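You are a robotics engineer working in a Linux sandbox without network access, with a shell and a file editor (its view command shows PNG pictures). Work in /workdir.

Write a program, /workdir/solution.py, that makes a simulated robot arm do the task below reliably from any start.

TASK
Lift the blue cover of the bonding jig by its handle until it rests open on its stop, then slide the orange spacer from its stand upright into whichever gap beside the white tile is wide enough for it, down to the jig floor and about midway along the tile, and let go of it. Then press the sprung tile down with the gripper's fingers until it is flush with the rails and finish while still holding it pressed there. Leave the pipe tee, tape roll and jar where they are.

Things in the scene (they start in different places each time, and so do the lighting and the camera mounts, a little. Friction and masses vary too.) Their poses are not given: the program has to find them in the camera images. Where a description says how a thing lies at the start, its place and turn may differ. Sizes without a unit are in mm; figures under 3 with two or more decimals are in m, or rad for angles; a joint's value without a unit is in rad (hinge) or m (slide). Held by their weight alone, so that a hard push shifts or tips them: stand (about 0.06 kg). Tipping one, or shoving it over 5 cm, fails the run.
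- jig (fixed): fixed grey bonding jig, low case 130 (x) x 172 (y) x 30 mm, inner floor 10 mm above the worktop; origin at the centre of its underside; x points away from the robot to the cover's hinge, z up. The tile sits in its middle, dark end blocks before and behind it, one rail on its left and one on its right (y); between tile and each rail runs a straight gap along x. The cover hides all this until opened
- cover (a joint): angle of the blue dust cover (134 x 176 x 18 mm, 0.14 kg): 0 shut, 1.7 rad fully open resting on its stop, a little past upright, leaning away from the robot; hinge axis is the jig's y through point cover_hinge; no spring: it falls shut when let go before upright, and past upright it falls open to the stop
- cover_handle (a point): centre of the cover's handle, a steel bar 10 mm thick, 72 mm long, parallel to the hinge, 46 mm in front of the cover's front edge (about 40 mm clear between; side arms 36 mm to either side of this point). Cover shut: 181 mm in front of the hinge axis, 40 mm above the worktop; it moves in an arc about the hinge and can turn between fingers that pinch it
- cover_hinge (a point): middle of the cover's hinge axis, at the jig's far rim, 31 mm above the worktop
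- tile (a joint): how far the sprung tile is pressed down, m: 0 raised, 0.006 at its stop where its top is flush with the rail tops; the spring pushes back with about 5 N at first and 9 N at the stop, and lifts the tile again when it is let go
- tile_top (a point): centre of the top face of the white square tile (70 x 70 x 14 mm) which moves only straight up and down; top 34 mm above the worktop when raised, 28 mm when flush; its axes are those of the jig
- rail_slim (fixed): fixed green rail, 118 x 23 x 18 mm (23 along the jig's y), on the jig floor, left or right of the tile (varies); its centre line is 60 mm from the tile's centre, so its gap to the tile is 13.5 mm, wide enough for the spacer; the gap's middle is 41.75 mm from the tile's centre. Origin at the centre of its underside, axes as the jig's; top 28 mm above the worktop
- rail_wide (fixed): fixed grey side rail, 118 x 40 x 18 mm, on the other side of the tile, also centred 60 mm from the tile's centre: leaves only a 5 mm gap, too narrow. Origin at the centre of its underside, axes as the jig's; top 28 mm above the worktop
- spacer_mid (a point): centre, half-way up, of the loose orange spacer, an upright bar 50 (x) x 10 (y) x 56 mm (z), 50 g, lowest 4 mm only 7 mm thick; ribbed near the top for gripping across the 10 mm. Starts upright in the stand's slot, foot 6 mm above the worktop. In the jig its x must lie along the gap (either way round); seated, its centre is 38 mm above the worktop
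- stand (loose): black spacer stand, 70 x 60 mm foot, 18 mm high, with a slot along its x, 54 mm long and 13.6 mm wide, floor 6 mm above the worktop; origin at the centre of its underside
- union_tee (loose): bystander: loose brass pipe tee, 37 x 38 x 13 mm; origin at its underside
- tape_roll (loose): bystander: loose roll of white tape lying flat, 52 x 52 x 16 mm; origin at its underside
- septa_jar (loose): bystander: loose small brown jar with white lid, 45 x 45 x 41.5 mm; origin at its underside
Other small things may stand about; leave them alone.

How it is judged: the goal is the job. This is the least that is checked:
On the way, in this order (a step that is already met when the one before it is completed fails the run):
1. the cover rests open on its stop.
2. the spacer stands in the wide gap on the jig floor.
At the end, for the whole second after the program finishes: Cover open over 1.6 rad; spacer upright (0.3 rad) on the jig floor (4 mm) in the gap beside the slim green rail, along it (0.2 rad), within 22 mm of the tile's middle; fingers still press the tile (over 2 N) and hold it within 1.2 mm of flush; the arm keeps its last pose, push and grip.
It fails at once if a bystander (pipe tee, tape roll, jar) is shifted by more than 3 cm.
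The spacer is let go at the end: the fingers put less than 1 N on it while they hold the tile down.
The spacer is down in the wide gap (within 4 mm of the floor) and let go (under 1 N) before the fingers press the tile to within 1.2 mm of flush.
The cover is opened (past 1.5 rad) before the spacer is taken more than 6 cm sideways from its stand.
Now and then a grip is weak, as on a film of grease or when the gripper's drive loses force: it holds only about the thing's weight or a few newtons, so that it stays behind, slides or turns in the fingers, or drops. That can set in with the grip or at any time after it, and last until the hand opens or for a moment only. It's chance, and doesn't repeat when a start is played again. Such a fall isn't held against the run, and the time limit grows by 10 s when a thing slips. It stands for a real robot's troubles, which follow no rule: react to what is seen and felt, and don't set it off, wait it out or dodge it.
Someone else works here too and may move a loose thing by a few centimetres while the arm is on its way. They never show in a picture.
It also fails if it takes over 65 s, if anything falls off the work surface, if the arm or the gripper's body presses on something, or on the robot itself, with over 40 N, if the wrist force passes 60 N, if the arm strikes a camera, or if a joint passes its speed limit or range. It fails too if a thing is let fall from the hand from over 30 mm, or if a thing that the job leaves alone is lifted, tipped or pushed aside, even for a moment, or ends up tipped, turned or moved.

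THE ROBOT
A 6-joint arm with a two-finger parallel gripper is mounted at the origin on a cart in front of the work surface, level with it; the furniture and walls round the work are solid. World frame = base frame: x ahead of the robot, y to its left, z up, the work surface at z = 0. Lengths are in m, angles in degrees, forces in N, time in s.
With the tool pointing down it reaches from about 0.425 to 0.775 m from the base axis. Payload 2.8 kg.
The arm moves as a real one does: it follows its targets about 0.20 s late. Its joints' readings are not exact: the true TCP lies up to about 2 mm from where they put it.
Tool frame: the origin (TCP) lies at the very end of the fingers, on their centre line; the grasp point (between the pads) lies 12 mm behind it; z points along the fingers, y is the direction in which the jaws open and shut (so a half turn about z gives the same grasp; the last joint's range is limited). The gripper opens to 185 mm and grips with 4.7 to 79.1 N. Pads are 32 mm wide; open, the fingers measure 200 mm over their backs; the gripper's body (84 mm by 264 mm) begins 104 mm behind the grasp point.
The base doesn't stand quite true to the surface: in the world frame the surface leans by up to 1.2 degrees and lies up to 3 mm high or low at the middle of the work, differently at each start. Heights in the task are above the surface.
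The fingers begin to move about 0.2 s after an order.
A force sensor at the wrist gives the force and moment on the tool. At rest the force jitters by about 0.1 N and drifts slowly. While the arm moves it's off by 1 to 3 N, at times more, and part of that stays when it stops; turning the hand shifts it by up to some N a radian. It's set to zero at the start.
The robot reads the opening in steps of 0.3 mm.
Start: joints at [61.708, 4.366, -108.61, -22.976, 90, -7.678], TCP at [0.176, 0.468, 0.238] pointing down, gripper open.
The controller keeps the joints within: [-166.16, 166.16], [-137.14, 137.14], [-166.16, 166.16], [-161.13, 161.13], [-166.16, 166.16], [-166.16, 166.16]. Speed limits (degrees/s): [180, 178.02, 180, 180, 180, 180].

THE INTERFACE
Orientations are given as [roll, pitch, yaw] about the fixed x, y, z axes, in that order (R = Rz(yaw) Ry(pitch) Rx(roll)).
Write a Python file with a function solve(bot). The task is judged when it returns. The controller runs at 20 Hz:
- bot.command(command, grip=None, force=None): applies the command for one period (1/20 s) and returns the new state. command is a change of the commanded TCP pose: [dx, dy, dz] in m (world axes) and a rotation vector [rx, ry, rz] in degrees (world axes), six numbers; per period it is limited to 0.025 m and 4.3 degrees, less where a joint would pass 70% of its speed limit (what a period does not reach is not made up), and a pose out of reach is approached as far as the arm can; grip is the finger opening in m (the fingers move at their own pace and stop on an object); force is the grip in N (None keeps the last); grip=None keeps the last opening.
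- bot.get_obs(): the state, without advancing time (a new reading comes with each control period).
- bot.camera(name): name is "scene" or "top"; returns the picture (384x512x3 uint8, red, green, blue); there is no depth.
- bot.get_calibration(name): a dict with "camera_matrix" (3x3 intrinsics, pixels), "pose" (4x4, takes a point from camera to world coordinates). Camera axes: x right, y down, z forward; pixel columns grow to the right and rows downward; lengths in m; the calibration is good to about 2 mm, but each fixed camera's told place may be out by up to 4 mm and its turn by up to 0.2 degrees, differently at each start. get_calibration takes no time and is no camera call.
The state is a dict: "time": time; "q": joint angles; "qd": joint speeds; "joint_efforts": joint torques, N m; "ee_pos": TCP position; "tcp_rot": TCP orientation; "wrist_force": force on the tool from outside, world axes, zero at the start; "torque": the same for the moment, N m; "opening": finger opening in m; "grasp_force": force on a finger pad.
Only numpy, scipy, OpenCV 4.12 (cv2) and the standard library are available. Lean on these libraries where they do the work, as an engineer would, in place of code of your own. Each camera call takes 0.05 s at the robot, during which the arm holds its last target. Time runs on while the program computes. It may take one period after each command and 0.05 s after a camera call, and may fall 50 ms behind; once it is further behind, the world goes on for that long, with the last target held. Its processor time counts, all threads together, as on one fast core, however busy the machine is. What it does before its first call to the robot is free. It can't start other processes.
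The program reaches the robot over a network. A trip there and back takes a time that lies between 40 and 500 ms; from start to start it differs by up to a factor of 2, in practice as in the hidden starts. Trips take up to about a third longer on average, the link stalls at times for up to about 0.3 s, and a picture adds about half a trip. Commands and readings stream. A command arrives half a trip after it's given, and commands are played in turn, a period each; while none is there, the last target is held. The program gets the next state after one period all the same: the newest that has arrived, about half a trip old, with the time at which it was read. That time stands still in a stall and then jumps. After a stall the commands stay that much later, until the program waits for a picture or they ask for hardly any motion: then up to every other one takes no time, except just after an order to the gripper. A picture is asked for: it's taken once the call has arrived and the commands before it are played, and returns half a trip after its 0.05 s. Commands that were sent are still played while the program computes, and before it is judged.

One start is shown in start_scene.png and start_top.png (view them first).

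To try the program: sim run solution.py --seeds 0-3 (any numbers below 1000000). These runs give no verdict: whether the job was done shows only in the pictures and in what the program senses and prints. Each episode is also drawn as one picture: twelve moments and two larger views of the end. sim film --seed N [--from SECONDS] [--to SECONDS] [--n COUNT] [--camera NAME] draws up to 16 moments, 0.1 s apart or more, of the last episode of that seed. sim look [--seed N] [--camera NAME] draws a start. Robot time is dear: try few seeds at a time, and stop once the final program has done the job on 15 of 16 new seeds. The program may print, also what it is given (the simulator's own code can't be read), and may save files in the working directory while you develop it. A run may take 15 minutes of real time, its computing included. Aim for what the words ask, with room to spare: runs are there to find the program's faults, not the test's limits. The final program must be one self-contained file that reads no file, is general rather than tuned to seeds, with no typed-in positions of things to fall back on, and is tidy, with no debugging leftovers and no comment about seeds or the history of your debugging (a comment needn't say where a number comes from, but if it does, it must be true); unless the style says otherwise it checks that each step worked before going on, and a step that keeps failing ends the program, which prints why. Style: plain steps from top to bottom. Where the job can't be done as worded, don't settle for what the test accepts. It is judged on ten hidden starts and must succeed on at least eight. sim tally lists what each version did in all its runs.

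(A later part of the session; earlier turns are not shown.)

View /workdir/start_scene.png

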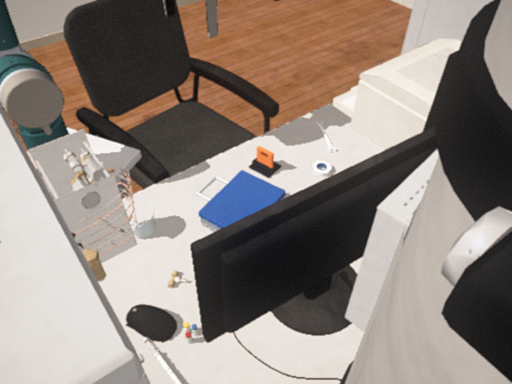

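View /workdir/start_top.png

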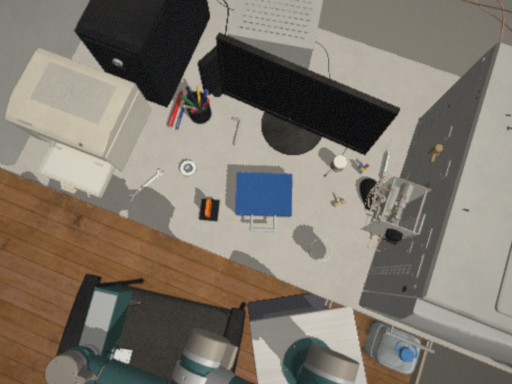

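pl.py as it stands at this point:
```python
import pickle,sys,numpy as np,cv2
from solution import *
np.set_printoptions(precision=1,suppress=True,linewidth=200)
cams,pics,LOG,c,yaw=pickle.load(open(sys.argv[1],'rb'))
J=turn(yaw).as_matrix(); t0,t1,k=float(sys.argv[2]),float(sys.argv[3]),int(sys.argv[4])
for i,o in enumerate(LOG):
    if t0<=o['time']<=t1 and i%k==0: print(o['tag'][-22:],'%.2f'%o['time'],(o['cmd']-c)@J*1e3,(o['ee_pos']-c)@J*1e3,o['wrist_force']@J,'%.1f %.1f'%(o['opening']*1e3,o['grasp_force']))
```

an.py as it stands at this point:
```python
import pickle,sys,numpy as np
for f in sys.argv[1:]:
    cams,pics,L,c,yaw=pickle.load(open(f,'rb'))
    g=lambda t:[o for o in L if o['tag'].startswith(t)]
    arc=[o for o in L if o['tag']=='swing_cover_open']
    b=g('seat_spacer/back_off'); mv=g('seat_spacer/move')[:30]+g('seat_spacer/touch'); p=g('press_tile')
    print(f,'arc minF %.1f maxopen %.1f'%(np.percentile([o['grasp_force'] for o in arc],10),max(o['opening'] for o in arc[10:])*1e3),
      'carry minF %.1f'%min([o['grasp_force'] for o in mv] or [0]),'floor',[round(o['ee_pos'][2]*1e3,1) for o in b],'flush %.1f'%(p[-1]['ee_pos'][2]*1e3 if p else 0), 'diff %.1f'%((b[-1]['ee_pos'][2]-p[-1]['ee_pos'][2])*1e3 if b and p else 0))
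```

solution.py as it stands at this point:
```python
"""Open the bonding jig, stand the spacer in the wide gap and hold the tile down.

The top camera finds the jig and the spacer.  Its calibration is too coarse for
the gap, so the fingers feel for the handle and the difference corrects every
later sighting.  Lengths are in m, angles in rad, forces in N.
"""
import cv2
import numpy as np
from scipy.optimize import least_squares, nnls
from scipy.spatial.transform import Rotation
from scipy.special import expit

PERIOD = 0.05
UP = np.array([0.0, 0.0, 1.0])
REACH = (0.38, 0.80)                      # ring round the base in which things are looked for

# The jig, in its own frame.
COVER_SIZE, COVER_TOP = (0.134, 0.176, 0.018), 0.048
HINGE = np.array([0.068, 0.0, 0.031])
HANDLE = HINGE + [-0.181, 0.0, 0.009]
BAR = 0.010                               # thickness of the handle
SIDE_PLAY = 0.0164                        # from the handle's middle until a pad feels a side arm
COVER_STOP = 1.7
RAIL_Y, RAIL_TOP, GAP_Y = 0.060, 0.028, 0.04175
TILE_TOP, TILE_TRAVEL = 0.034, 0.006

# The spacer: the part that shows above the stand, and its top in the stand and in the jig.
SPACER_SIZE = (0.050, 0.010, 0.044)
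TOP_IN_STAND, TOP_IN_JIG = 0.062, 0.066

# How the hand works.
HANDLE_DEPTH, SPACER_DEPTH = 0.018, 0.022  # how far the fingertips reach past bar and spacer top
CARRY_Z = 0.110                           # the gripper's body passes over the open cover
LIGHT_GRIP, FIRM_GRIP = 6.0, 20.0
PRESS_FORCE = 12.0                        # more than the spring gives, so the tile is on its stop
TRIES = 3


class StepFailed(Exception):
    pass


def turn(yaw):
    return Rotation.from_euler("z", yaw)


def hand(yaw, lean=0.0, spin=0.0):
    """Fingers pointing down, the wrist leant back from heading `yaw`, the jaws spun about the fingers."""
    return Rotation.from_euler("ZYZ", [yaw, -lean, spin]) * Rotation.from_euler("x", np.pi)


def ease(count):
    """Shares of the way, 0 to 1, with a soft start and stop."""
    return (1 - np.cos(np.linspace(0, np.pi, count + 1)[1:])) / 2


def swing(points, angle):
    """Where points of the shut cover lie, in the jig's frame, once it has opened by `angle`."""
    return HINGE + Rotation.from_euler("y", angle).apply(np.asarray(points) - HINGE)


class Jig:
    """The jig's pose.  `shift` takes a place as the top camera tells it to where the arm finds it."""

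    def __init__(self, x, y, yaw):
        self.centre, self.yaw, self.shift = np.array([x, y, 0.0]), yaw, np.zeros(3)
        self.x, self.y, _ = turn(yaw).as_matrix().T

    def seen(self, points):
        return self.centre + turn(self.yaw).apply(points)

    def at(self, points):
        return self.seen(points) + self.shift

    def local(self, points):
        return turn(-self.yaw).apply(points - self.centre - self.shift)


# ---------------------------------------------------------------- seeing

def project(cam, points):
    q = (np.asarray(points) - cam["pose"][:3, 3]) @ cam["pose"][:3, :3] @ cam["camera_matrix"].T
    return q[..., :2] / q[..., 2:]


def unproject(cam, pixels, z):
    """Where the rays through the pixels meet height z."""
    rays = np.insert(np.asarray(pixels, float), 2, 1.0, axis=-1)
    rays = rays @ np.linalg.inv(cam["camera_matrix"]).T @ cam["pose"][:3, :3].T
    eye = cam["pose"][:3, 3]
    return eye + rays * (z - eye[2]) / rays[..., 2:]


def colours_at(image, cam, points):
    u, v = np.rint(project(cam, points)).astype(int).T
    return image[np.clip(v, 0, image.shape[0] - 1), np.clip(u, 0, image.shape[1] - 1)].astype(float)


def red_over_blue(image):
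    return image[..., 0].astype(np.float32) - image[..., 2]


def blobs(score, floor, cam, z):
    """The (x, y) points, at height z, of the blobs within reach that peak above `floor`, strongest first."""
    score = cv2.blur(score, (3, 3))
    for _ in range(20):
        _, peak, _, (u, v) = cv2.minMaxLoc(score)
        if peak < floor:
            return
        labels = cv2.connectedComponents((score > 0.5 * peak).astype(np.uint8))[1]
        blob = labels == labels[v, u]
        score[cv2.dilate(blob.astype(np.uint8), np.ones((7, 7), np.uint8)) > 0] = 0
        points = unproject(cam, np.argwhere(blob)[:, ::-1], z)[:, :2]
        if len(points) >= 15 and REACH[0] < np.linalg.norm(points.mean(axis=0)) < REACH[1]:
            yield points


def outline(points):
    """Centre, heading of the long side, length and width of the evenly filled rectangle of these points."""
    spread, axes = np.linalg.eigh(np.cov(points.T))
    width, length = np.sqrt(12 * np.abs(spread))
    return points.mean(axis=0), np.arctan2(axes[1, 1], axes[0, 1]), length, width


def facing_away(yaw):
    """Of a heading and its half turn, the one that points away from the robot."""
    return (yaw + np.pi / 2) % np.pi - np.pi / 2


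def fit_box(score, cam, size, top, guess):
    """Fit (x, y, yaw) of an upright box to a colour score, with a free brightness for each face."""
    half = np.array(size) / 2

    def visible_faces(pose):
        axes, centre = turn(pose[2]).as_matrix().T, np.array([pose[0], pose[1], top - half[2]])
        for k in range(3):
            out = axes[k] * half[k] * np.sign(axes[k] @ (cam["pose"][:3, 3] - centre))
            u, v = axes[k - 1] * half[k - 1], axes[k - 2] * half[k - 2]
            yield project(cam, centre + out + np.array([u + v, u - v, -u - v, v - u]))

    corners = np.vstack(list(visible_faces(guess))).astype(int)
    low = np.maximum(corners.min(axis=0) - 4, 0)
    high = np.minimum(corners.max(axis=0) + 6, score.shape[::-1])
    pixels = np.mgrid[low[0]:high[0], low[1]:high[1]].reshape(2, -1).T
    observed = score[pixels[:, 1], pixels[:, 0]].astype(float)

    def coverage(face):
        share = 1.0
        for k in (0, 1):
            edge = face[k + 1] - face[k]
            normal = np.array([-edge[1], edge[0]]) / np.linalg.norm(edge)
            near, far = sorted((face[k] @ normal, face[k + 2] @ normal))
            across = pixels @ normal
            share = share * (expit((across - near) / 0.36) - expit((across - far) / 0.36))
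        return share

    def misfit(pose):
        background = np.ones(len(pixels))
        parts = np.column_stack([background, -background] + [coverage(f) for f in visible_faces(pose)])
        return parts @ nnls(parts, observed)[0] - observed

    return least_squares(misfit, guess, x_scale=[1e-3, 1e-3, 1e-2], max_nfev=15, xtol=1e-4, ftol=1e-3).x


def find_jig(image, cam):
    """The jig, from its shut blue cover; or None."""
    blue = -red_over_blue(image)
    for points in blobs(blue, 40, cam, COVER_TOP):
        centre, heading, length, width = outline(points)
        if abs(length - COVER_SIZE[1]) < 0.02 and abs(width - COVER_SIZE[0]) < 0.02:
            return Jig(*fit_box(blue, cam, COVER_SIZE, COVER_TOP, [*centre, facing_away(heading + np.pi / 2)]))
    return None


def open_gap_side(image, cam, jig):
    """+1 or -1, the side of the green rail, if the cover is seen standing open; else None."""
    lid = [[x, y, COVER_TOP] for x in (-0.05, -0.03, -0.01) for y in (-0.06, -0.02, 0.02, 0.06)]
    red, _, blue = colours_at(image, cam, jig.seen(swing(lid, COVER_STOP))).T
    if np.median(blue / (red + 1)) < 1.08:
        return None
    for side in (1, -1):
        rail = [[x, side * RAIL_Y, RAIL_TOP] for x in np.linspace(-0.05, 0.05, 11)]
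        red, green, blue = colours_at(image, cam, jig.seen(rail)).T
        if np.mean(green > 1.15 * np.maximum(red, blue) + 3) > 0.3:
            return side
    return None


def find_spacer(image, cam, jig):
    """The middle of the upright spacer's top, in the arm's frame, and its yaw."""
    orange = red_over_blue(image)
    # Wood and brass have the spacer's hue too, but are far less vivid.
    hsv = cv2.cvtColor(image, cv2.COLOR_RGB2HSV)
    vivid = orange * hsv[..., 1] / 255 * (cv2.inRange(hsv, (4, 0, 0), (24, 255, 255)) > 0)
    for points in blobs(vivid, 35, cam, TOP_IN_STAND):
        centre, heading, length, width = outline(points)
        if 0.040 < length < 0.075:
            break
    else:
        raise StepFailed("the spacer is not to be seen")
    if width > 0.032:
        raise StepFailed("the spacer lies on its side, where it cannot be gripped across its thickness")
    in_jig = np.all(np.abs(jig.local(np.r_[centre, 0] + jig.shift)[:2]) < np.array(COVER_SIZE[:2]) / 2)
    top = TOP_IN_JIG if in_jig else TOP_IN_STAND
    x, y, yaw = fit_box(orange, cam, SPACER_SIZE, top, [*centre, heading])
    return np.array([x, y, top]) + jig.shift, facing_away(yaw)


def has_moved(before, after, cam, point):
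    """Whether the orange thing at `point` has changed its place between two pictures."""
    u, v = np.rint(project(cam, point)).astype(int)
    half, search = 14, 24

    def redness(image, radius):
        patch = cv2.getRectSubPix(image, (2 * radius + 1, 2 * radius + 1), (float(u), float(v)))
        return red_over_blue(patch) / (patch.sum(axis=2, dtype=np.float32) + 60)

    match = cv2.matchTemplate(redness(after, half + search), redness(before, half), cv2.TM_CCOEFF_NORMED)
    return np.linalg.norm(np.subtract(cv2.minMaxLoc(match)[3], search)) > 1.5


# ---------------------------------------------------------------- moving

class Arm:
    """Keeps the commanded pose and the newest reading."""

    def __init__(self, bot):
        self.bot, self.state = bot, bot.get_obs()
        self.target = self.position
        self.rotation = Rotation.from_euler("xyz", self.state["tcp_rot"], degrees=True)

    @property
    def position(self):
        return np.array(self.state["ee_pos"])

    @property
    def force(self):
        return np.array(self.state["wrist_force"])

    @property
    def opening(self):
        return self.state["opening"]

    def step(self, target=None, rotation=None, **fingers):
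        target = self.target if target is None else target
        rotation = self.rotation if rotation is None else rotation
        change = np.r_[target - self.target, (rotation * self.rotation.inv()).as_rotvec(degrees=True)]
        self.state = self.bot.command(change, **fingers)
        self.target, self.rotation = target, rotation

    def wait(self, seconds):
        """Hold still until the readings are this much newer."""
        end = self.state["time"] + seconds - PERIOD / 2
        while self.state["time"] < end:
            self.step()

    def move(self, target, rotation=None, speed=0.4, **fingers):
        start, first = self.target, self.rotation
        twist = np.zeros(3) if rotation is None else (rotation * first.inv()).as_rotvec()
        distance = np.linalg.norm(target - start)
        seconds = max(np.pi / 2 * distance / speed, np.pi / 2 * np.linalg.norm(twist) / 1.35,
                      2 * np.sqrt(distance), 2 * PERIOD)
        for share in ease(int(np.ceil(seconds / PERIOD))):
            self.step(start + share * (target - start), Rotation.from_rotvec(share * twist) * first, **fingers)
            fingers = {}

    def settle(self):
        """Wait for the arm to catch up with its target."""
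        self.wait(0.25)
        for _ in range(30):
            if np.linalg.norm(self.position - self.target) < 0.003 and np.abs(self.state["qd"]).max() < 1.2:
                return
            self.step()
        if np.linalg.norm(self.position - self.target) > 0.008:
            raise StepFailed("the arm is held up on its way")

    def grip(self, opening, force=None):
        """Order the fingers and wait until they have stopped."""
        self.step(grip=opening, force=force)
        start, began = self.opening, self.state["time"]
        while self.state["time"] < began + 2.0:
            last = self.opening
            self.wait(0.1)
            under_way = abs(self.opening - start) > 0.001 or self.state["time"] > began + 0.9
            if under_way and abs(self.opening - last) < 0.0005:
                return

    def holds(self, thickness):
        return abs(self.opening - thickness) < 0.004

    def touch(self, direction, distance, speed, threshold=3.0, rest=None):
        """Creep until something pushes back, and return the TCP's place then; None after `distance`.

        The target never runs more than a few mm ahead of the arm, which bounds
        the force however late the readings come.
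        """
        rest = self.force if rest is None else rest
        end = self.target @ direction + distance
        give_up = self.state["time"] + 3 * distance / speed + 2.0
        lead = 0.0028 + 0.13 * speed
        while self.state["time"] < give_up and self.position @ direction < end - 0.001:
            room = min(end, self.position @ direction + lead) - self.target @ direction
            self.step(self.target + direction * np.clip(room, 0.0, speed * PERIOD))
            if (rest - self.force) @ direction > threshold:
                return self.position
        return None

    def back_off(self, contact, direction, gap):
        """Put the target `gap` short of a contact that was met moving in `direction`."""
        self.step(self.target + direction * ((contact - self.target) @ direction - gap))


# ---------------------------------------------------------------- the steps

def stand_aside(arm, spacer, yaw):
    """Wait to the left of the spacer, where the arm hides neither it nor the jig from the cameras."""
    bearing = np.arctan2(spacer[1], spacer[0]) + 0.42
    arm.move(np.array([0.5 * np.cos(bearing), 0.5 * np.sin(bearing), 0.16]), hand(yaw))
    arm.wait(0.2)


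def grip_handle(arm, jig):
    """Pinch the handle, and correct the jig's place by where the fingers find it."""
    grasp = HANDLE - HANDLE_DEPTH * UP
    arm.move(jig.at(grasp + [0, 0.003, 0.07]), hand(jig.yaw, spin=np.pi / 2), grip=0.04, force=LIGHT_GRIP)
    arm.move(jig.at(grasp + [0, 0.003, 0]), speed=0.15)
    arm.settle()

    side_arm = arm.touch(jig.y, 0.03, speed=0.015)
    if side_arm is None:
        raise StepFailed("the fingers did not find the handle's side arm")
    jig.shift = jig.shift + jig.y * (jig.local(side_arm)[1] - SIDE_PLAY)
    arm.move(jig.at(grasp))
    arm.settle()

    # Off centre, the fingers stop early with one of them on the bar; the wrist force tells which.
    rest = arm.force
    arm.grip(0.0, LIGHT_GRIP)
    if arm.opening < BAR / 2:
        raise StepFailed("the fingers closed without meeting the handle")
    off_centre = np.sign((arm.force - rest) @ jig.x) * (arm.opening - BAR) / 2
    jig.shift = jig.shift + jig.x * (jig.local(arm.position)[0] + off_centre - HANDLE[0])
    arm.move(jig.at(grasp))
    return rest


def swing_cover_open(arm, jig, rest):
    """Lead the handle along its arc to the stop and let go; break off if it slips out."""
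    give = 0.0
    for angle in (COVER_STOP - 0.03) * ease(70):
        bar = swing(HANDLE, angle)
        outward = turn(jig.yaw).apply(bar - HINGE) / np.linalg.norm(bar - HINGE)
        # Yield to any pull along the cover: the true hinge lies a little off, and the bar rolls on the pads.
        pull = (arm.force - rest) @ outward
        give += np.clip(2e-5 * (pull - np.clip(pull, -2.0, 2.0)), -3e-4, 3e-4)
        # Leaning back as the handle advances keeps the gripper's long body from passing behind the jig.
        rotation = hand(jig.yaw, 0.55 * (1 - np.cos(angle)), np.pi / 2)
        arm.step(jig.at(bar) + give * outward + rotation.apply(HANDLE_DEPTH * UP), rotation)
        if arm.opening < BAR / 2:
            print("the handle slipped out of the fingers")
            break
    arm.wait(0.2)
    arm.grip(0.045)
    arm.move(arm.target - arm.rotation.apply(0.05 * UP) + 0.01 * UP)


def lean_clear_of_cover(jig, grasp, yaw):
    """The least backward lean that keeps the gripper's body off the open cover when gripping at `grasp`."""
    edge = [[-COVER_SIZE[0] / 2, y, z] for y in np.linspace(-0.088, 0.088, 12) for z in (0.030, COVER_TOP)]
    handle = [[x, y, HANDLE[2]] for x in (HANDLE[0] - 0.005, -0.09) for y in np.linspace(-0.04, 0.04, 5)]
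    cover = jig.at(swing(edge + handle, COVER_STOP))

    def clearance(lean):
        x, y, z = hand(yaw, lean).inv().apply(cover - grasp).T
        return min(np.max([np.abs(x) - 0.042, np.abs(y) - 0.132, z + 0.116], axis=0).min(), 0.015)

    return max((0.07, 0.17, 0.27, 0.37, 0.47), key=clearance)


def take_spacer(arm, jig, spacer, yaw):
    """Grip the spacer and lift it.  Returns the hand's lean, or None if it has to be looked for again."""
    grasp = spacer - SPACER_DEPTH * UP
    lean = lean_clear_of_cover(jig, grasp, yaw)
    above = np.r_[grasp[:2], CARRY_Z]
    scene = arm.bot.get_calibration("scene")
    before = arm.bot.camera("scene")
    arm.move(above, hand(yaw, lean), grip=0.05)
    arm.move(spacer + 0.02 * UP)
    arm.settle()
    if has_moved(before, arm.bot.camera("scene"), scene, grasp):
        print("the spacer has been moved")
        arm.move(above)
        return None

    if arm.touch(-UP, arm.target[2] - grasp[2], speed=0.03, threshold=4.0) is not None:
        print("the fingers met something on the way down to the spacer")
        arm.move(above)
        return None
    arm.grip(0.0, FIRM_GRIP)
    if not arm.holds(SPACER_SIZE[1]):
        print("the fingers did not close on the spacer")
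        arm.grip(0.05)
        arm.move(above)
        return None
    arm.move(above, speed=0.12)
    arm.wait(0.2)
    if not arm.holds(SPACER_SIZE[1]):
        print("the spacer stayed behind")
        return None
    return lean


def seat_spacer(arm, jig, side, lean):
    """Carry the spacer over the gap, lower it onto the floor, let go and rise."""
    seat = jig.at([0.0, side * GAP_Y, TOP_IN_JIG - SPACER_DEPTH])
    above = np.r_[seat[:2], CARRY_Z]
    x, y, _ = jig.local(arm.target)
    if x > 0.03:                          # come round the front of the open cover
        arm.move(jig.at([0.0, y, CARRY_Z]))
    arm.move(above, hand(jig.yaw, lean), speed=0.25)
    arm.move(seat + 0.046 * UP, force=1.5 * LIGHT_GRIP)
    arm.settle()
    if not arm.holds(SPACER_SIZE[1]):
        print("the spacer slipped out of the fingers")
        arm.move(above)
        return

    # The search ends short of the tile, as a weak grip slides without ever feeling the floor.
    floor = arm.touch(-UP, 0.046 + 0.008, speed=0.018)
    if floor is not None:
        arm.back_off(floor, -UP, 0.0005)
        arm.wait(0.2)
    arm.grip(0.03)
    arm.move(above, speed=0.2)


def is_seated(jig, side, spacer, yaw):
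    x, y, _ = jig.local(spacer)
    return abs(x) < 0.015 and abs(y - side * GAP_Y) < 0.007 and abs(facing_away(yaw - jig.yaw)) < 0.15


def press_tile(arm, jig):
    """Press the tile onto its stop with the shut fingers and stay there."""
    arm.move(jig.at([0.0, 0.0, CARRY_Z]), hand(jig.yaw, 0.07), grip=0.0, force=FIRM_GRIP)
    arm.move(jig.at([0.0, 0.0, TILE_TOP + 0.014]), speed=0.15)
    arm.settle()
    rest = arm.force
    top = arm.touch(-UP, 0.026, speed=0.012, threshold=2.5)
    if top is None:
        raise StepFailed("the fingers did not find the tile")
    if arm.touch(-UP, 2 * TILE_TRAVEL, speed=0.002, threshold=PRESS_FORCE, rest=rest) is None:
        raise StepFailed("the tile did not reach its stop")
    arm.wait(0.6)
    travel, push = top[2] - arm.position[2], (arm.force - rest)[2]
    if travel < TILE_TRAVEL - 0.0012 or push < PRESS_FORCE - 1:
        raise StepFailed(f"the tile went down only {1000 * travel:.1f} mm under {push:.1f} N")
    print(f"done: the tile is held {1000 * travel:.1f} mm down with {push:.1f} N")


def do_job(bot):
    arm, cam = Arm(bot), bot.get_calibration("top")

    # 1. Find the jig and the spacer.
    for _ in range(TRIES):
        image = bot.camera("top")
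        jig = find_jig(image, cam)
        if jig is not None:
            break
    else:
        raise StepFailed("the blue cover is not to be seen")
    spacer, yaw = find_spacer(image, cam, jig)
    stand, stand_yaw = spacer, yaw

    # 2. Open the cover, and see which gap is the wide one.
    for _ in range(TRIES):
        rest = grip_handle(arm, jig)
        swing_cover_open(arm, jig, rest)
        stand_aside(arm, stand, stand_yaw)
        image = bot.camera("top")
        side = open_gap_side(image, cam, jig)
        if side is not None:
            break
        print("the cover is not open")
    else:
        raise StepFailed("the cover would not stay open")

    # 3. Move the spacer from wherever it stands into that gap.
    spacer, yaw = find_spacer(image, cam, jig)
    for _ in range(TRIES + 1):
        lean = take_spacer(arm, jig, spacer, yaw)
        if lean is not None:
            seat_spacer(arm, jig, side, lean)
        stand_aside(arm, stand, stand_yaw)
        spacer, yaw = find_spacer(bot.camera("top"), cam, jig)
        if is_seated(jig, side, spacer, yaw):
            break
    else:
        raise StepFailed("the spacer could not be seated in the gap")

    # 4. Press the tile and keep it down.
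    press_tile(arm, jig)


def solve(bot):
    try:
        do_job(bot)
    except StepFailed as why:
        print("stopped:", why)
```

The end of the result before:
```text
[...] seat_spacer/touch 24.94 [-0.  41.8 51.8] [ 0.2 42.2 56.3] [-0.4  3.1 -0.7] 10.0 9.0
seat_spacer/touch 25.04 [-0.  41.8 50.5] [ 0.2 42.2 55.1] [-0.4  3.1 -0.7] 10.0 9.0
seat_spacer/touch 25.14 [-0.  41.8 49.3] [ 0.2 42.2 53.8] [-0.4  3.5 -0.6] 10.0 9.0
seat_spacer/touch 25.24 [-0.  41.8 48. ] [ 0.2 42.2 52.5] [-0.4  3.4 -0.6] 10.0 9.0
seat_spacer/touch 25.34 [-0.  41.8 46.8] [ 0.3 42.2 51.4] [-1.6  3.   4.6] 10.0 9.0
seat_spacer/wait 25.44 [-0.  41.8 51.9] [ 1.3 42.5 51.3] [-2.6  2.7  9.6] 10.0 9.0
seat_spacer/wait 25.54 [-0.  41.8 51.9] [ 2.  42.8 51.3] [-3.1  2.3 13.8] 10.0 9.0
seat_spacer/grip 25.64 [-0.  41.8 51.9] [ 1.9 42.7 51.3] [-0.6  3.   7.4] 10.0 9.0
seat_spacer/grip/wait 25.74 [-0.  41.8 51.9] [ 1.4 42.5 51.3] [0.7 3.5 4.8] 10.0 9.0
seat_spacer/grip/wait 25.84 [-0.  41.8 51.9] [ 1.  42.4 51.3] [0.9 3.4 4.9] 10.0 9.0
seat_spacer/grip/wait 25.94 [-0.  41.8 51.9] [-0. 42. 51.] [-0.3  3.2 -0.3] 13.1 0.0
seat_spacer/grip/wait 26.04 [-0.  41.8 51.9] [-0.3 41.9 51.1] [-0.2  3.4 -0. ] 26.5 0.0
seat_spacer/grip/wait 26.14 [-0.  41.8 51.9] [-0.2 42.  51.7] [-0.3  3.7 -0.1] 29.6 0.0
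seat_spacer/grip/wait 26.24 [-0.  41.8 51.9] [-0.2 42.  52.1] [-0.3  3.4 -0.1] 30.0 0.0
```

```bash
cd /workdir; cat > an2.py <<'E'
import pickle,sys,numpy as np
for f in sys.argv[1:]:
    cams,pics,L,c,yaw=pickle.load(open(f,'rb'))
    out=[];prev=False
    for o in L:
        t=o['tag']; want=6 if t=='swing_cover_open' else 9 if t.startswith(('take_spacer/move','take_spacer/wait','seat_spacer')) else 0
        low=want and .008<o['opening']<.0105 and o['grasp_force']<.8*want
        if low: out.append((t[:4],round(o['time'],2),round(o['grasp_force'],1)))
    print(f,len(out),out[:3],out[-1:])
E
python an2.py d/r_*
```

```text
d/r_0.520_0.196.pkl 0 [] []
d/r_0.527_0.125.pkl 0 [] []
d/r_0.530_-0.048.pkl 2 [('seat', 23.35, 5.8), ('seat', 23.4, 5.3)] [('seat', 23.4, 5.3)]
d/r_0.535_0.031.pkl 2 [('swin', 8.15, 4.6), ('seat', 28.43, 0.0)] [('seat', 28.43, 0.0)]
d/r_0.535_0.094.pkl 0 [] []
d/r_0.535_0.120.pkl 6 [('swin', 7.71, 2.8), ('take', 19.34, 6.6), ('take', 19.39, 4.0)] [('take', 19.54, 3.7)]
d/r_0.539_-0.076.pkl 0 [] []
d/r_0.544_0.016.pkl 1 [('swin', 8.17, 1.2)] [('swin', 8.17, 1.2)]
d/r_0.546_0.171.pkl 1 [('swin', 7.78, 1.0)] [('swin', 7.78, 1.0)]
d/r_0.551_-0.031.pkl 1 [('swin', 8.12, 3.8)] [('swin', 8.12, 3.8)]
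d/r_0.552_0.031.pkl 3 [('swin', 7.77, 4.8), ('take', 19.57, 4.5), ('seat', 21.68, 4.1)] [('seat', 21.68, 4.1)]
d/r_0.554_-0.054.pkl 2 [('swin', 8.1, 2.1), ('seat', 28.12, 0.0)] [('seat', 28.12, 0.0)]
d/r_0.554_0.045.pkl 1 [('swin', 7.91, 4.8)] [('swin', 7.91, 4.8)]
d/r_0.583_0.142.pkl 1 [('swin', 7.81, 3.2)] [('swin', 7.81, 3.2)]
d/r_0.588_0.109.pkl 1 [('swin', 7.53, 2.6)] [('swin', 7.53, 2.6)]
d/r_0.589_0.109.pkl 0 [] []
d/r_0.600_0.104.pkl 0 [] []
```

```bash
cd /workdir; python - <<'E'
s=open('solution.py').read()
s=s.replace("HANDLE_DEPTH, SPACER_DEPTH = 0.018, 0.022  # how far the fingertips reach past bar and spacer top",
"HANDLE_DEPTH = 0.021                      # how far the fingertips reach past the bar's axis\nSPACER_DEPTH = 0.022                      # and below the spacer's top")
s=s.replace("grip=0.04, force=LIGHT_GRIP","grip=0.044, force=LIGHT_GRIP")
s=s.replace('''def take_spacer(arm, jig, spacer, yaw):
    """Grip the spacer and lift it.  Returns the hand's lean, or None if it has to be looked for again."""''','''def take_spacer(arm, jig, spacer, yaw, watch):
    """Grip the spacer and lift it.  Returns the hand's lean, or None if it has to be looked for again.

    The hand hides the spacer from the top camera, so with `watch` the scene
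    camera checks that nobody has moved it meanwhile.
    """''')
s=s.replace("    if has_moved(before","    if watch and has_moved(before")
s=s.replace('''    for _ in range(TRIES + 1):
        lean = take_spacer(arm, jig, spacer, yaw)
''','''    watch = True
    for _ in range(TRIES + 1):
        lean = take_spacer(arm, jig, spacer, yaw, watch)
''')
s=s.replace('''        spacer, yaw = find_spacer(bot.camera("top"), cam, jig)
        if is_seated(jig, side, spacer, yaw):
            break
''','''        last = spacer
        spacer, yaw = find_spacer(bot.camera("top"), cam, jig)
        if is_seated(jig, side, spacer, yaw):
            break
        watch = np.linalg.norm(spacer - last) > 0.003   # so that a false alarm is not repeated
''')
s=s.replace("LIGHT_GRIP, FIRM_GRIP = 6.0, 20.0","LIGHT_GRIP = 6.0                          # lets the handle turn between the pads\nSEATING_GRIP = 9.0                        # lets the spacer slide if it meets the floor hard\nFIRM_GRIP = 20.0")
s=s.replace("force=1.5 * LIGHT_GRIP","force=SEATING_GRIP")
s=s.replace("more than the spring gives, so the tile is on its stop","more than the spring gives, so the tile is on its stop")
open('solution.py','w').write(s)
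E
cat > inject.py <<'E'

_cmd=_Bot.command; _cam=_Bot.camera; _S={'n':{}, 'off':0}
_PLAN={ # by jig y: tag, n-th command with that tag, periods open
 'a':[('swing_cover_open',30,10),('LIFT',1,16)],
 'b':[('seat_spacer/move',14,10)],
 'c':[('seat_spacer/touch',4,10)],
 'd':[('swing_cover_open',3,22),('SCENE',0,0)]}
def _plan():
    y=_G['jig'].centre[1]
    return _PLAN[min({'a':.031,'b':.045,'c':.125,'d':-.031}.items(),key=lambda k:abs(k[1]-y))[0]]
def _command(s,c,grip=None,force=None):
    f=_sys._getframe(2); names=[]
    while f and f.f_code.co_name!='solve' and len(names)<4: names.append(f.f_code.co_name); f=f.f_back
    tag='/'.join(n for n in names[::-1] if n!='do_job')
    key='LIFT' if tag=='take_spacer/move' and s.log[-1]['grasp_force']>15 else tag
    _S['n'][key]=_S['n'].get(key,0)+1
    if grip is not None: _S['off']=0
    for t,n,k in _plan():
        if t==key and _S['n'][key]==n: _S['off']=k; grip=.016 if 'swing' not in t else .06; print('INJECT',t)
    if _S['off']:
        _S['off']-=1
        if not _S['off']: grip=0.
    o=s.b.command(c,grip=grip,force=force); s.cmd=s.cmd+c[:3]; s.log.append(dict(o,cmd=s.cmd,tag=tag)); return o
def _camera(s,n):
    im=_cam(s,n)
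    if n=='scene':
        _S['sc']=_S.get('sc',0)+1
        if _S['sc']%2==0 and any(p[0]=='SCENE' for p in _plan()): im=np.roll(im,6,1)
    return im
_Bot.command=_command; _Bot.camera=_camera
E
cat solution.py harness.py inject.py > inj.py; sim run inj.py --seeds 5,10,6,2
```

```text
seed 5: ran (45.59 s)
  peaks (forces smoothed over 0.04 s; joint_speed as a share of its limit): {'wrist_N': 22.87, 'joint_speed': 0.62}
  printed:
    jig [0.552 0.031 0.   ] -0.071
    spacer(mm, jig frame, cam) [-44.8 223.8  62. ] 0.04
    INJECT swing_cover_open
    spacer(mm, jig frame, cam) [-44.7 223.8  62. ] 0.042
    INJECT LIFT
    the spacer stayed behind
    spacer(mm, jig frame, cam) [-44.7 222.6  62. ] 0.049
    spacer(mm, jig frame, cam) [ -1.1 -42.3  66. ] -0.011
    done: the tile is held 6.1 mm down with 18.2 N
    shift [ 4.3 -1.8  0. ] grip_ha@0.2:12N swing_c@6.1:17N stand_a@11.1:3N take_sp@13.5:5N stand_a@19.7:4N take_sp@21.2:4N seat_sp@27.3:16N stand_a@35.0:4N press_t@37.2:22N
seed 10: ran (26.29 s)
  peaks (forces smoothed over 0.04 s; joint_speed as a share of its limit): {'wrist_N': 17.86, 'joint_speed': 0.6}
  printed:
    jig [0.554 0.045 0.   ] -0.131
    spacer(mm, jig frame, cam) [-67.4 203.   62. ] -0.348
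    spacer(mm, jig frame, cam) [-67.4 203.   62. ] -0.349
    INJECT seat_spacer/move
    the spacer slipped out of the fingers
    stopped: the spacer lies on its side, where it cannot be gripped across its thickness
    shift [ 1.4 -3.1  0. ] grip_ha@0.2:14N swing_c@6.2:21N stand_a@11.1:3N take_sp@14.1:4N seat_sp@20.8:4N stand_a@23.0:4N
seed 6: ran (56.82 s, 0.07 s of it while the program computed)
  peaks (forces smoothed over 0.04 s; joint_speed as a share of its limit): {'wrist_N': 16.38, 'joint_speed': 0.56}
  printed:
    jig [0.527 0.125 0.   ] -0.026
    spacer(mm, jig frame, cam) [-29.2 159.9  62. ] -0.712
    spacer(mm, jig frame, cam) [-29.2 160.   62. ] -0.711
    INJECT seat_spacer/touch
    spacer(mm, jig frame, cam) [  3.2 -55.3  66. ] -0.032
    the fingers did not close on the spacer
    spacer(mm, jig frame, cam) [  3.4 -55.2  66. ] -0.036
    the fingers did not close on the spacer
    spacer(mm, jig frame, cam) [  3.5 -55.3  66. ] -0.034
    the fingers did not close on the spacer
    spacer(mm, jig frame, cam) [  4.1 -55.3  66. ] -0.029
    stopped: the spacer could not be seated in the gap
    shift [0.1 0.4 0. ] grip_ha@0.2:13N swing_c@5.9:17N stand_a@10.8:5N take_sp@14.1:6N seat_sp@20.6:16N stand_a@26.0:6N take_sp@28.1:8N stand_a@35.2:5N take_sp@37.4:8N stand_a@44.4:6N take_sp@46.5:8N stand_a@53.5:5N
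seed 2: ran (55.64 s)
  peaks (forces smoothed over 0.04 s; joint_speed as a share of its limit): {'wrist_N': 23.82, 'joint_speed': 0.57}
  printed:
    jig [ 0.551 -0.031  0.   ] -0.157
    spacer(mm, jig frame, cam) [-65.5 382.6  62. ] 0.554
    INJECT swing_cover_open
    the handle slipped out of the fingers
    the cover is not open
    spacer(mm, jig frame, cam) [-65.4 382.7  62. ] 0.556
    the spacer has been moved
    spacer(mm, jig frame, cam) [-65.5 382.6  62. ] 0.555
    spacer(mm, jig frame, cam) [-0.7 41.9 66. ] 0.001
    done: the tile is held 5.9 mm down with 19.1 N
    shift [-0.1 -1.9  0. ] grip_ha@0.2:12N swing_c@6.3:6N stand_a@9.5:2N grip_ha@11.9:12N swing_c@17.6:17N stand_a@22.5:2N take_sp@25.4:3N stand_a@27.8:3N take_sp@29.5:3N seat_sp@35.8:16N stand_a@44.5:4N press_t@46.8:25N
seed 2 drawn, picture: /workdir/pics/film_51_2.png
seed 5 drawn, picture: /workdir/pics/film_51_5.png
seed 6 drawn, picture: /workdir/pics/film_51_6.png
seed 10 drawn, picture: /workdir/pics/film_51_10.png
4 run
```

```bash
cd /workdir; python - <<'E'
import pickle,cv2,numpy as np
from solution import *
T=[]
for f in ('d/r_0.554_0.045.pkl','d/r_0.527_0.125.pkl'):
    cams,pics,L,c,yaw=pickle.load(open(f,'rb'))
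    for n in ('top','scene'):
        im=[p[2] for p in pics if p[1]==n][-1]; u,v=project(cams[n],c+[0,0.04,.03]).astype(int)
        T.append(cv2.resize(im[v-50:v+50,u-60:u+60],None,fx=7,fy=7,interpolation=cv2.INTER_CUBIC))
cv2.imwrite('m.png',np.vstack([np.hstack(T[:2]),np.hstack(T[2:])])[...,::-1])
E
python pl.py d/r_0.527_0.125.pkl 22.3 35 3 | cut -c1-130 | awk 'NR<24||NR>58'
```

View /workdir/m.png

```text
eat_spacer/settle/wait 22.40 [  0.  -41.7  90. ] [  0.5 -41.1  97.1] [ 1.8 -2.8 -1.7] 10.0 9.0
seat_spacer/settle 22.55 [  0.  -41.7  90. ] [ -0.2 -41.2  91.5] [ 1.9 -2.7 -0.7] 10.0 9.0
seat_spacer/settle 22.70 [  0.  -41.7  90. ] [  0.4 -41.2  91.4] [ 2.  -2.7 -0.3] 10.0 9.0
seat_spacer/touch 22.85 [  0.  -41.7  87.3] [  0.4 -41.2  91.2] [ 1.9 -2.9 -0.4] 10.0 9.0
seat_spacer/touch 23.00 [  0.  -41.7  85.8] [  0.5 -41.3  90.4] [ 2.1 -2.7  0.1] 10.0 9.0
seat_spacer/touch 23.15 [  0.  -41.7  83.6] [  0.2 -41.3  87.9] [ 1.7 -3.  -0.6] 10.0 9.0
seat_spacer/touch 23.30 [  0.  -41.7  81.7] [  0.4 -41.3  86.4] [ 1.8 -2.9  0.5] 15.6 0.0
seat_spacer/touch 23.45 [  0.  -41.7  79.9] [  0.3 -41.3  84.3] [ 1.9 -3.   0.4] 15.9 0.0
seat_spacer/touch 23.60 [  0.  -41.7  77.8] [  0.2 -41.3  82.4] [ 2.1 -3.   0.7] 15.9 0.0
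seat_spacer/touch 23.75 [  0.  -41.7  76. ] [  0.3 -41.3  80.5] [ 2.  -3.1  0.3] 1.9 0.0
seat_spacer/touch 23.90 [  0.  -41.7  74. ] [  0.2 -41.3  78.5] [ 2.  -3.   0.3] 0.6 0.0
seat_spacer/touch 24.05 [  0.  -41.7  72.1] [  0.2 -41.3  76.6] [ 2.3 -3.   0.3] 0.6 0.0
seat_spacer/touch 24.20 [  0.  -41.7  70.1] [  0.2 -41.3  74.6] [ 2.1 -3.   0.3] 0.6 0.0
seat_spacer/touch 24.35 [  0.  -41.7  68.2] [  0.2 -41.3  72.7] [ 2.2 -2.9  0.4] 0.6 0.0
seat_spacer/touch 24.50 [  0.  -41.7  66.3] [  0.2 -41.3  70.8] [ 2.  -3.   0.3] 0.6 0.0
seat_spacer/wait 24.65 [  0.  -41.7  70.7] [  1.2 -41.3  70. ] [-0.4 -2.7 10.6] 0.6 5.1
seat_spacer/wait 24.80 [  0.  -41.7  70.7] [  1.9 -41.2  69.9] [-1.6 -3.  15.2] 0.6 7.4
seat_spacer/grip/wait 24.95 [  0.  -41.7  70.7] [  1.2 -41.3  70. ] [ 2.6 -3.   6.9] 0.6 3.2
seat_spacer/grip/wait 25.10 [  0.  -41.7  70.7] [  0.8 -41.3  70.1] [ 2.9 -2.8  5.9] 0.6 2.8
seat_spacer/grip/wait 25.25 [  0.  -41.7  70.7] [ -0.3 -41.4  69.4] [ 1.9 -2.9  0.1] 20.9 0.0
seat_spacer/grip/wait 25.40 [  0.  -41.7  70.7] [ -0.6 -41.4  69.9] [ 2.1 -2.7  0.4] 29.6 0.0
seat_spacer/grip/wait 25.55 [  0.  -41.7  70.7] [ -0.5 -41.4  70.6] [ 2.2 -2.8  0.2] 30.0 0.0
seat_spacer/move 25.70 [  0.  -41.7  82.8] [ -0.5 -41.4  70.8] [ 2.1 -2.6  0.4] 30.0 0.0
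take_spacer/touch 31.61 [  3.2 -55.3  67.7] [  3.4 -54.9  73.5] [ 1.7 -3.1  0.3] 49.9 0.0
take_spacer/touch 31.76 [  3.2 -55.3  64.9] [  3.4 -54.9  70.5] [ 1.7 -3.2  0.2] 49.9 0.0
take_spacer/touch 31.91 [  3.2 -55.3  62. ] [  3.4 -54.9  67.8] [ 1.7 -2.9  0.5] 49.9 0.0
take_spacer/touch 32.06 [  3.2 -55.3  59.2] [  3.4 -54.9  64.9] [ 2.3 -2.7  0.4] 49.9 0.0
take_spacer/touch 32.21 [  3.2 -55.3  56.3] [  3.4 -54.9  62.1] [ 1.8 -3.   0.3] 49.9 0.0
take_spacer/touch 32.36 [  3.2 -55.3  53.5] [  3.4 -54.9  59.3] [ 2.  -3.1  0.8] 49.9 0.0
take_spacer/touch 32.51 [  3.2 -55.3  50.6] [  3.4 -54.9  56.4] [ 2.  -3.1  0.4] 49.9 0.0
take_spacer/touch 32.66 [  3.2 -55.3  47.8] [  3.4 -54.9  53.6] [ 2.4 -2.9  0.3] 49.9 0.0
take_spacer/touch 32.81 [  3.2 -55.3  45. ] [  3.4 -54.9  50.8] [ 2.3 -2.6  0. ] 49.9 0.0
take_spacer/touch 32.96 [  3.2 -55.3  44. ] [  3.4 -54.9  47.9] [ 2.1 -3.   0.2] 49.9 0.0
take_spacer/touch 33.11 [  3.2 -55.3  44. ] [  3.2 -54.9  45.4] [ 2.2 -3.1  0.3] 49.9 0.0
take_spacer/grip 33.26 [  3.2 -55.3  44. ] [  3.4 -54.9  44.9] [ 2.  -2.8  0.3] 49.9 0.0
take_spacer/grip/wait 33.41 [  3.2 -55.3  44. ] [  3.5 -54.9  44.9] [ 2.  -2.9  0.4] 49.9 0.0
take_spacer/grip/wait 33.56 [  3.2 -55.3  44. ] [  3.4 -54.9  44.9] [ 2.1 -3.1  0.5] 42.4 0.0
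take_spacer/grip/wait 33.71 [  3.2 -55.3  44. ] [  3.4 -53.8  44.9] [1.  6.8 3.1] 16.8 17.7
take_spacer/grip/wait 33.86 [  3.2 -55.3  44. ] [  3.6 -53.5  45. ] [0.4 1.7 4.5] 16.5 17.6
take_spacer/grip/wait 34.01 [  3.2 -55.3  44. ] [  3.6 -53.4  45. ] [0.5 1.7 4.5] 16.5 17.6
take_spacer/grip/wait 34.16 [  3.2 -55.3  44. ] [  3.5 -53.7  44.9] [ 2.2 -3.8  0.6] 17.8 0.2
take_spacer/grip/wait 34.31 [  3.2 -55.3  44. ] [  3.6 -53.8  45. ] [ 2.2 -3.   0.5] 41.5 0.0
take_spacer/grip/wait 34.46 [  3.2 -55.3  44. ] [  3.5 -53.8  45. ] [ 2.2 -3.   0.4] 49.6 0.0
take_spacer/grip/wait 34.61 [  3.2 -55.3  44. ] [  3.5 -53.8  44.9] [ 2.1 -2.9  0.3] 49.9 0.0
take_spacer/move 34.76 [  3.2 -55.3  55.4] [  3.5 -53.8  45. ] [ 2.1 -2.9  0.4] 49.9 0.0
take_spacer/move 34.91 [  3.2 -55.3  81.7] [  1.3 -54.3  45. ] [ 2.4 -3.  -0.9] 49.9 0.0
```

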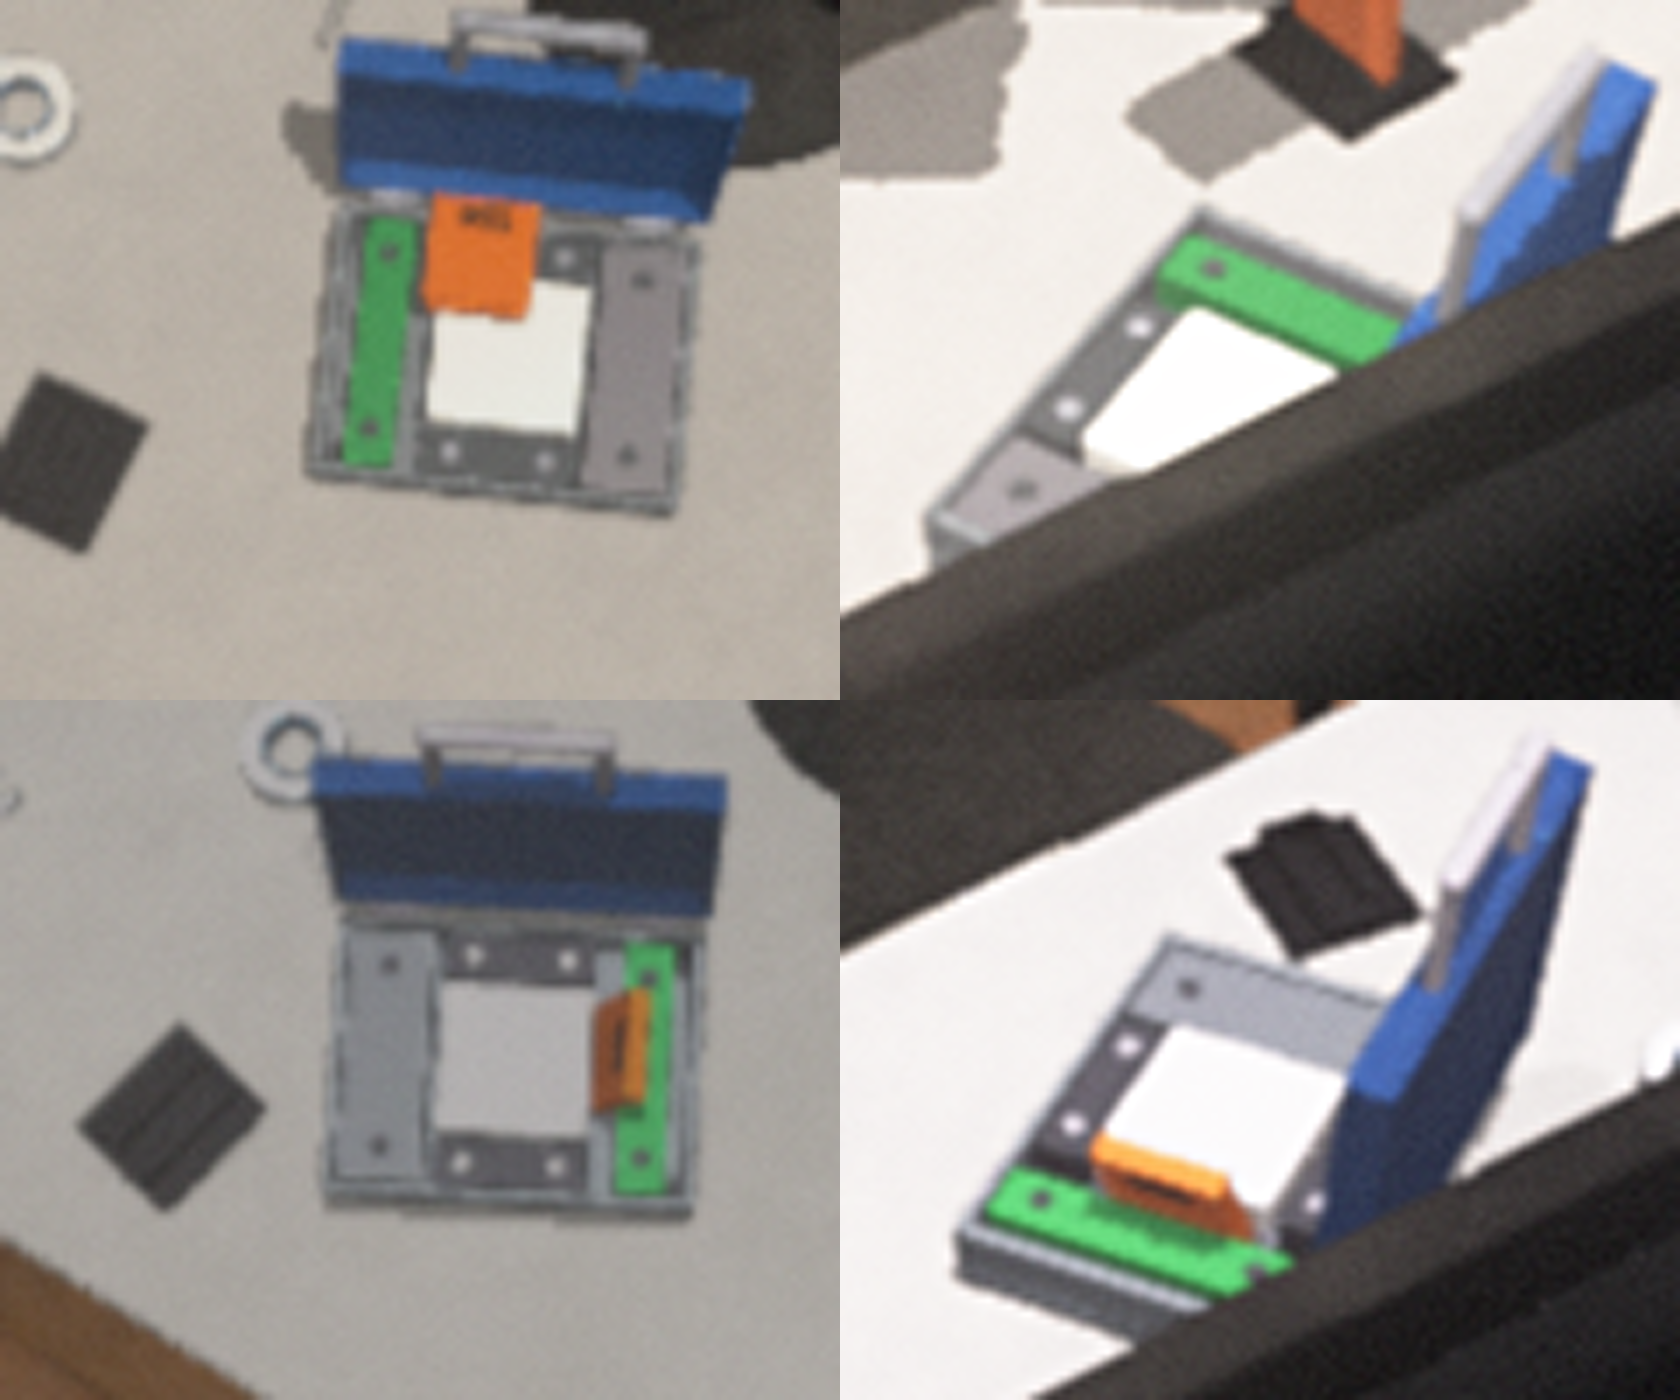

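```bash
cd /workdir; python - <<'E'
s=open('solution.py').read()
s=s.replace('''threshold=3.0, rest=None):
        """Creep until something pushes back, and return the TCP's place then; None after `distance`.

''','''threshold=3.0, rest=None, holding=None):
        """Creep until something pushes back, and return the TCP's place then.

        Returns None after `distance`, or once a thing of thickness `holding` is lost.
''')
s=s.replace('''                return self.position
        return None
''','''                return self.position
            if holding is not None and not self.holds(holding):
                break
        return None
''')
a=s.index('    if not arm.holds(SPACER_SIZE[1]):\n        print("the spacer slipped'); b=s.index('def is_seated')
s=s[:a]+'''
    # The search ends short of the tile, as a weak grip slides without ever feeling the floor.
    floor = arm.touch(-UP, 0.046 + 0.008, speed=0.018, holding=SPACER_SIZE[1])
    if floor is not None:
        arm.back_off(floor, -UP, 0.0005)
        arm.wait(0.2)
    if not arm.holds(SPACER_SIZE[1]):
        print("the spacer slipped out of the fingers")
    arm.grip(0.03)
    arm.move(above, speed=0.2)


def place_to_grip(jig, side, spacer):
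    """A spacer that leans in the gap is gripped on the gap's centre line, which sets it straight."""
    x, y, z = jig.local(spacer)
    if abs(x) < COVER_SIZE[0] / 2 and abs(y - side * GAP_Y) < 0.018:
        return jig.at([x, side * GAP_Y, z])
    return spacer


'''+s[b:]
s=s.replace("take_spacer(arm, jig, spacer, yaw, watch)\n        if","take_spacer(arm, jig, place_to_grip(jig, side, spacer), yaw, watch)\n        if")
s=s.replace('''            break
        print("the cover is not open")
    else:
        raise StepFailed("the cover would not stay open")
''','''            break
        print("the cover is not open")
    else:
        raise StepFailed("the cover would not stay open")
    print("the cover is open; the wide gap is on the", "left" if side > 0 else "right")
''')
s=s.replace('''seated in the gap")
''','''seated in the gap")
    print(f"the spacer stands in the gap, {1000 * abs(jig.local(spacer)[0]):.0f} mm from the tile's middle")
''')
open('solution.py','w').write(s)
E
sed -i "s/'a':\[.*/'a':[('LIFT',7,10)],/" inject.py
cat solution.py harness.py inject.py > inj.py; sim run inj.py --seeds 5,6,4 | grep -v drawn
```

```text
seed 5: ran (45.59 s)
  peaks (forces smoothed over 0.04 s; joint_speed as a share of its limit): {'wrist_N': 22.87, 'joint_speed': 0.62}
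  printed:
    jig [0.552 0.031 0.   ] -0.071
    spacer(mm, jig frame, cam) [-44.8 223.8  62. ] 0.04
    the cover is open; the wide gap is on the right
    spacer(mm, jig frame, cam) [-44.7 223.8  62. ] 0.042
    INJECT LIFT
    the spacer stayed behind
    spacer(mm, jig frame, cam) [-44.7 220.8  62. ] 0.039
    spacer(mm, jig frame, cam) [ -1.2 -42.4  66. ] -0.016
    the spacer stands in the gap, 1 mm from the tile's middle
    done: the tile is held 6.1 mm down with 18.3 N
    shift [ 4.3 -1.8  0. ] grip_ha@0.2:12N swing_c@6.1:19N stand_a@11.1:3N take_sp@13.5:5N stand_a@19.7:4N take_sp@21.2:4N seat_sp@27.3:15N stand_a@35.0:4N press_t@37.2:22N
seed 6: ran (33.91 s)
  peaks (forces smoothed over 0.04 s; joint_speed as a share of its limit): {'wrist_N': 23.95, 'joint_speed': 0.56}
  printed:
    jig [0.527 0.125 0.   ] -0.026
    spacer(mm, jig frame, cam) [-29.2 159.9  62. ] -0.712
    the cover is open; the wide gap is on the right
    spacer(mm, jig frame, cam) [-29.2 160.   62. ] -0.711
    INJECT seat_spacer/touch
    the spacer slipped out of the fingers
    spacer(mm, jig frame, cam) [-13.3 -41.4  66. ] -0.011
    the spacer stands in the gap, 13 mm from the tile's middle
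    done: the tile is held 6.0 mm down with 19.4 N
    shift [0.1 0.4 0. ] grip_ha@0.2:13N swing_c@5.9:17N stand_a@10.8:5N take_sp@14.1:6N seat_sp@20.6:6N stand_a@24.3:6N press_t@26.3:24N
seed 4: ran (33.46 s)
  peaks (forces smoothed over 0.04 s; joint_speed as a share of its limit): {'wrist_N': 25.69, 'joint_speed': 0.55}
  printed:
    jig [0.535 0.12  0.   ] -0.163
    spacer(mm, jig frame, cam) [-27.4 194.   62. ] 0.324
    the cover is open; the wide gap is on the left
    spacer(mm, jig frame, cam) [-27.3 194.   62. ] 0.324
    INJECT seat_spacer/touch
    the spacer slipped out of the fingers
    spacer(mm, jig frame, cam) [-9.5 40.9 66. ] 0.018
    the spacer stands in the gap, 9 mm from the tile's middle
    done: the tile is held 6.1 mm down with 20.6 N
    shift [ 6.1 -1.8  0. ] grip_ha@0.2:16N swing_c@6.1:19N stand_a@11.0:4N take_sp@13.4:5N seat_sp@20.2:4N stand_a@23.5:5N press_t@25.4:25N
3 run
```

```bash
cd /workdir; sed -i 's/abs(x) < 0.015 and/abs(x) < 0.008 and/' solution.py
cat solution.py harness.py inject.py > inj.py; cat >> inj.py <<'E'
_t=Arm.touch
def _touch(s,*a,**k):
    if abs(_G['jig'].centre[1]-.125)<.002: k.pop('holding',None)
    return _t(s,*a,**k)
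Arm.touch=_touch
E
sed -i "s/if n!='do_job')/if n not in('do_job','_touch'))/" inj.py; sim run inj.py --seeds 6,4 | grep -v drawn
```

```text
seed 6: ran (50.56 s)
  peaks (forces smoothed over 0.04 s; joint_speed as a share of its limit): {'wrist_N': 24.23, 'joint_speed': 0.56}
  printed:
    jig [0.527 0.125 0.   ] -0.026
    spacer(mm, jig frame, cam) [-29.2 159.9  62. ] -0.712
    the cover is open; the wide gap is on the right
    spacer(mm, jig frame, cam) [-29.2 160.   62. ] -0.711
    INJECT seat_spacer/touch
    the spacer slipped out of the fingers
    spacer(mm, jig frame, cam) [  3.2 -55.3  66. ] -0.032
    spacer(mm, jig frame, cam) [  0.8 -41.5  66. ] -0.009
    the spacer stands in the gap, 1 mm from the tile's middle
    done: the tile is held 5.8 mm down with 19.7 N
    shift [0.1 0.4 0. ] grip_ha@0.2:13N swing_c@5.9:17N stand_a@10.8:5N take_sp@14.1:6N seat_sp@20.6:16N stand_a@26.0:6N take_sp@28.1:7N seat_sp@35.0:17N stand_a@40.9:6N press_t@42.8:24N
seed 4: ran (49.31 s)
  peaks (forces smoothed over 0.04 s; joint_speed as a share of its limit): {'wrist_N': 25.5, 'joint_speed': 0.55}
  printed:
    jig [0.535 0.12  0.   ] -0.163
    spacer(mm, jig frame, cam) [-27.4 194.   62. ] 0.324
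    the cover is open; the wide gap is on the left
    spacer(mm, jig frame, cam) [-27.3 194.   62. ] 0.324
    INJECT seat_spacer/touch
    the spacer slipped out of the fingers
    spacer(mm, jig frame, cam) [-9.5 40.9 66. ] 0.018
    spacer(mm, jig frame, cam) [-0.1 42.2 66. ] 0.007
    the spacer stands in the gap, 0 mm from the tile's middle
    done: the tile is held 6.1 mm down with 20.7 N
    shift [ 6.1 -1.8  0. ] grip_ha@0.2:16N swing_c@6.1:19N stand_a@11.0:4N take_sp@13.4:5N seat_sp@20.2:4N stand_a@23.5:5N take_sp@25.6:5N seat_sp@32.7:16N stand_a@39.4:4N press_t@41.2:25N
2 run
```

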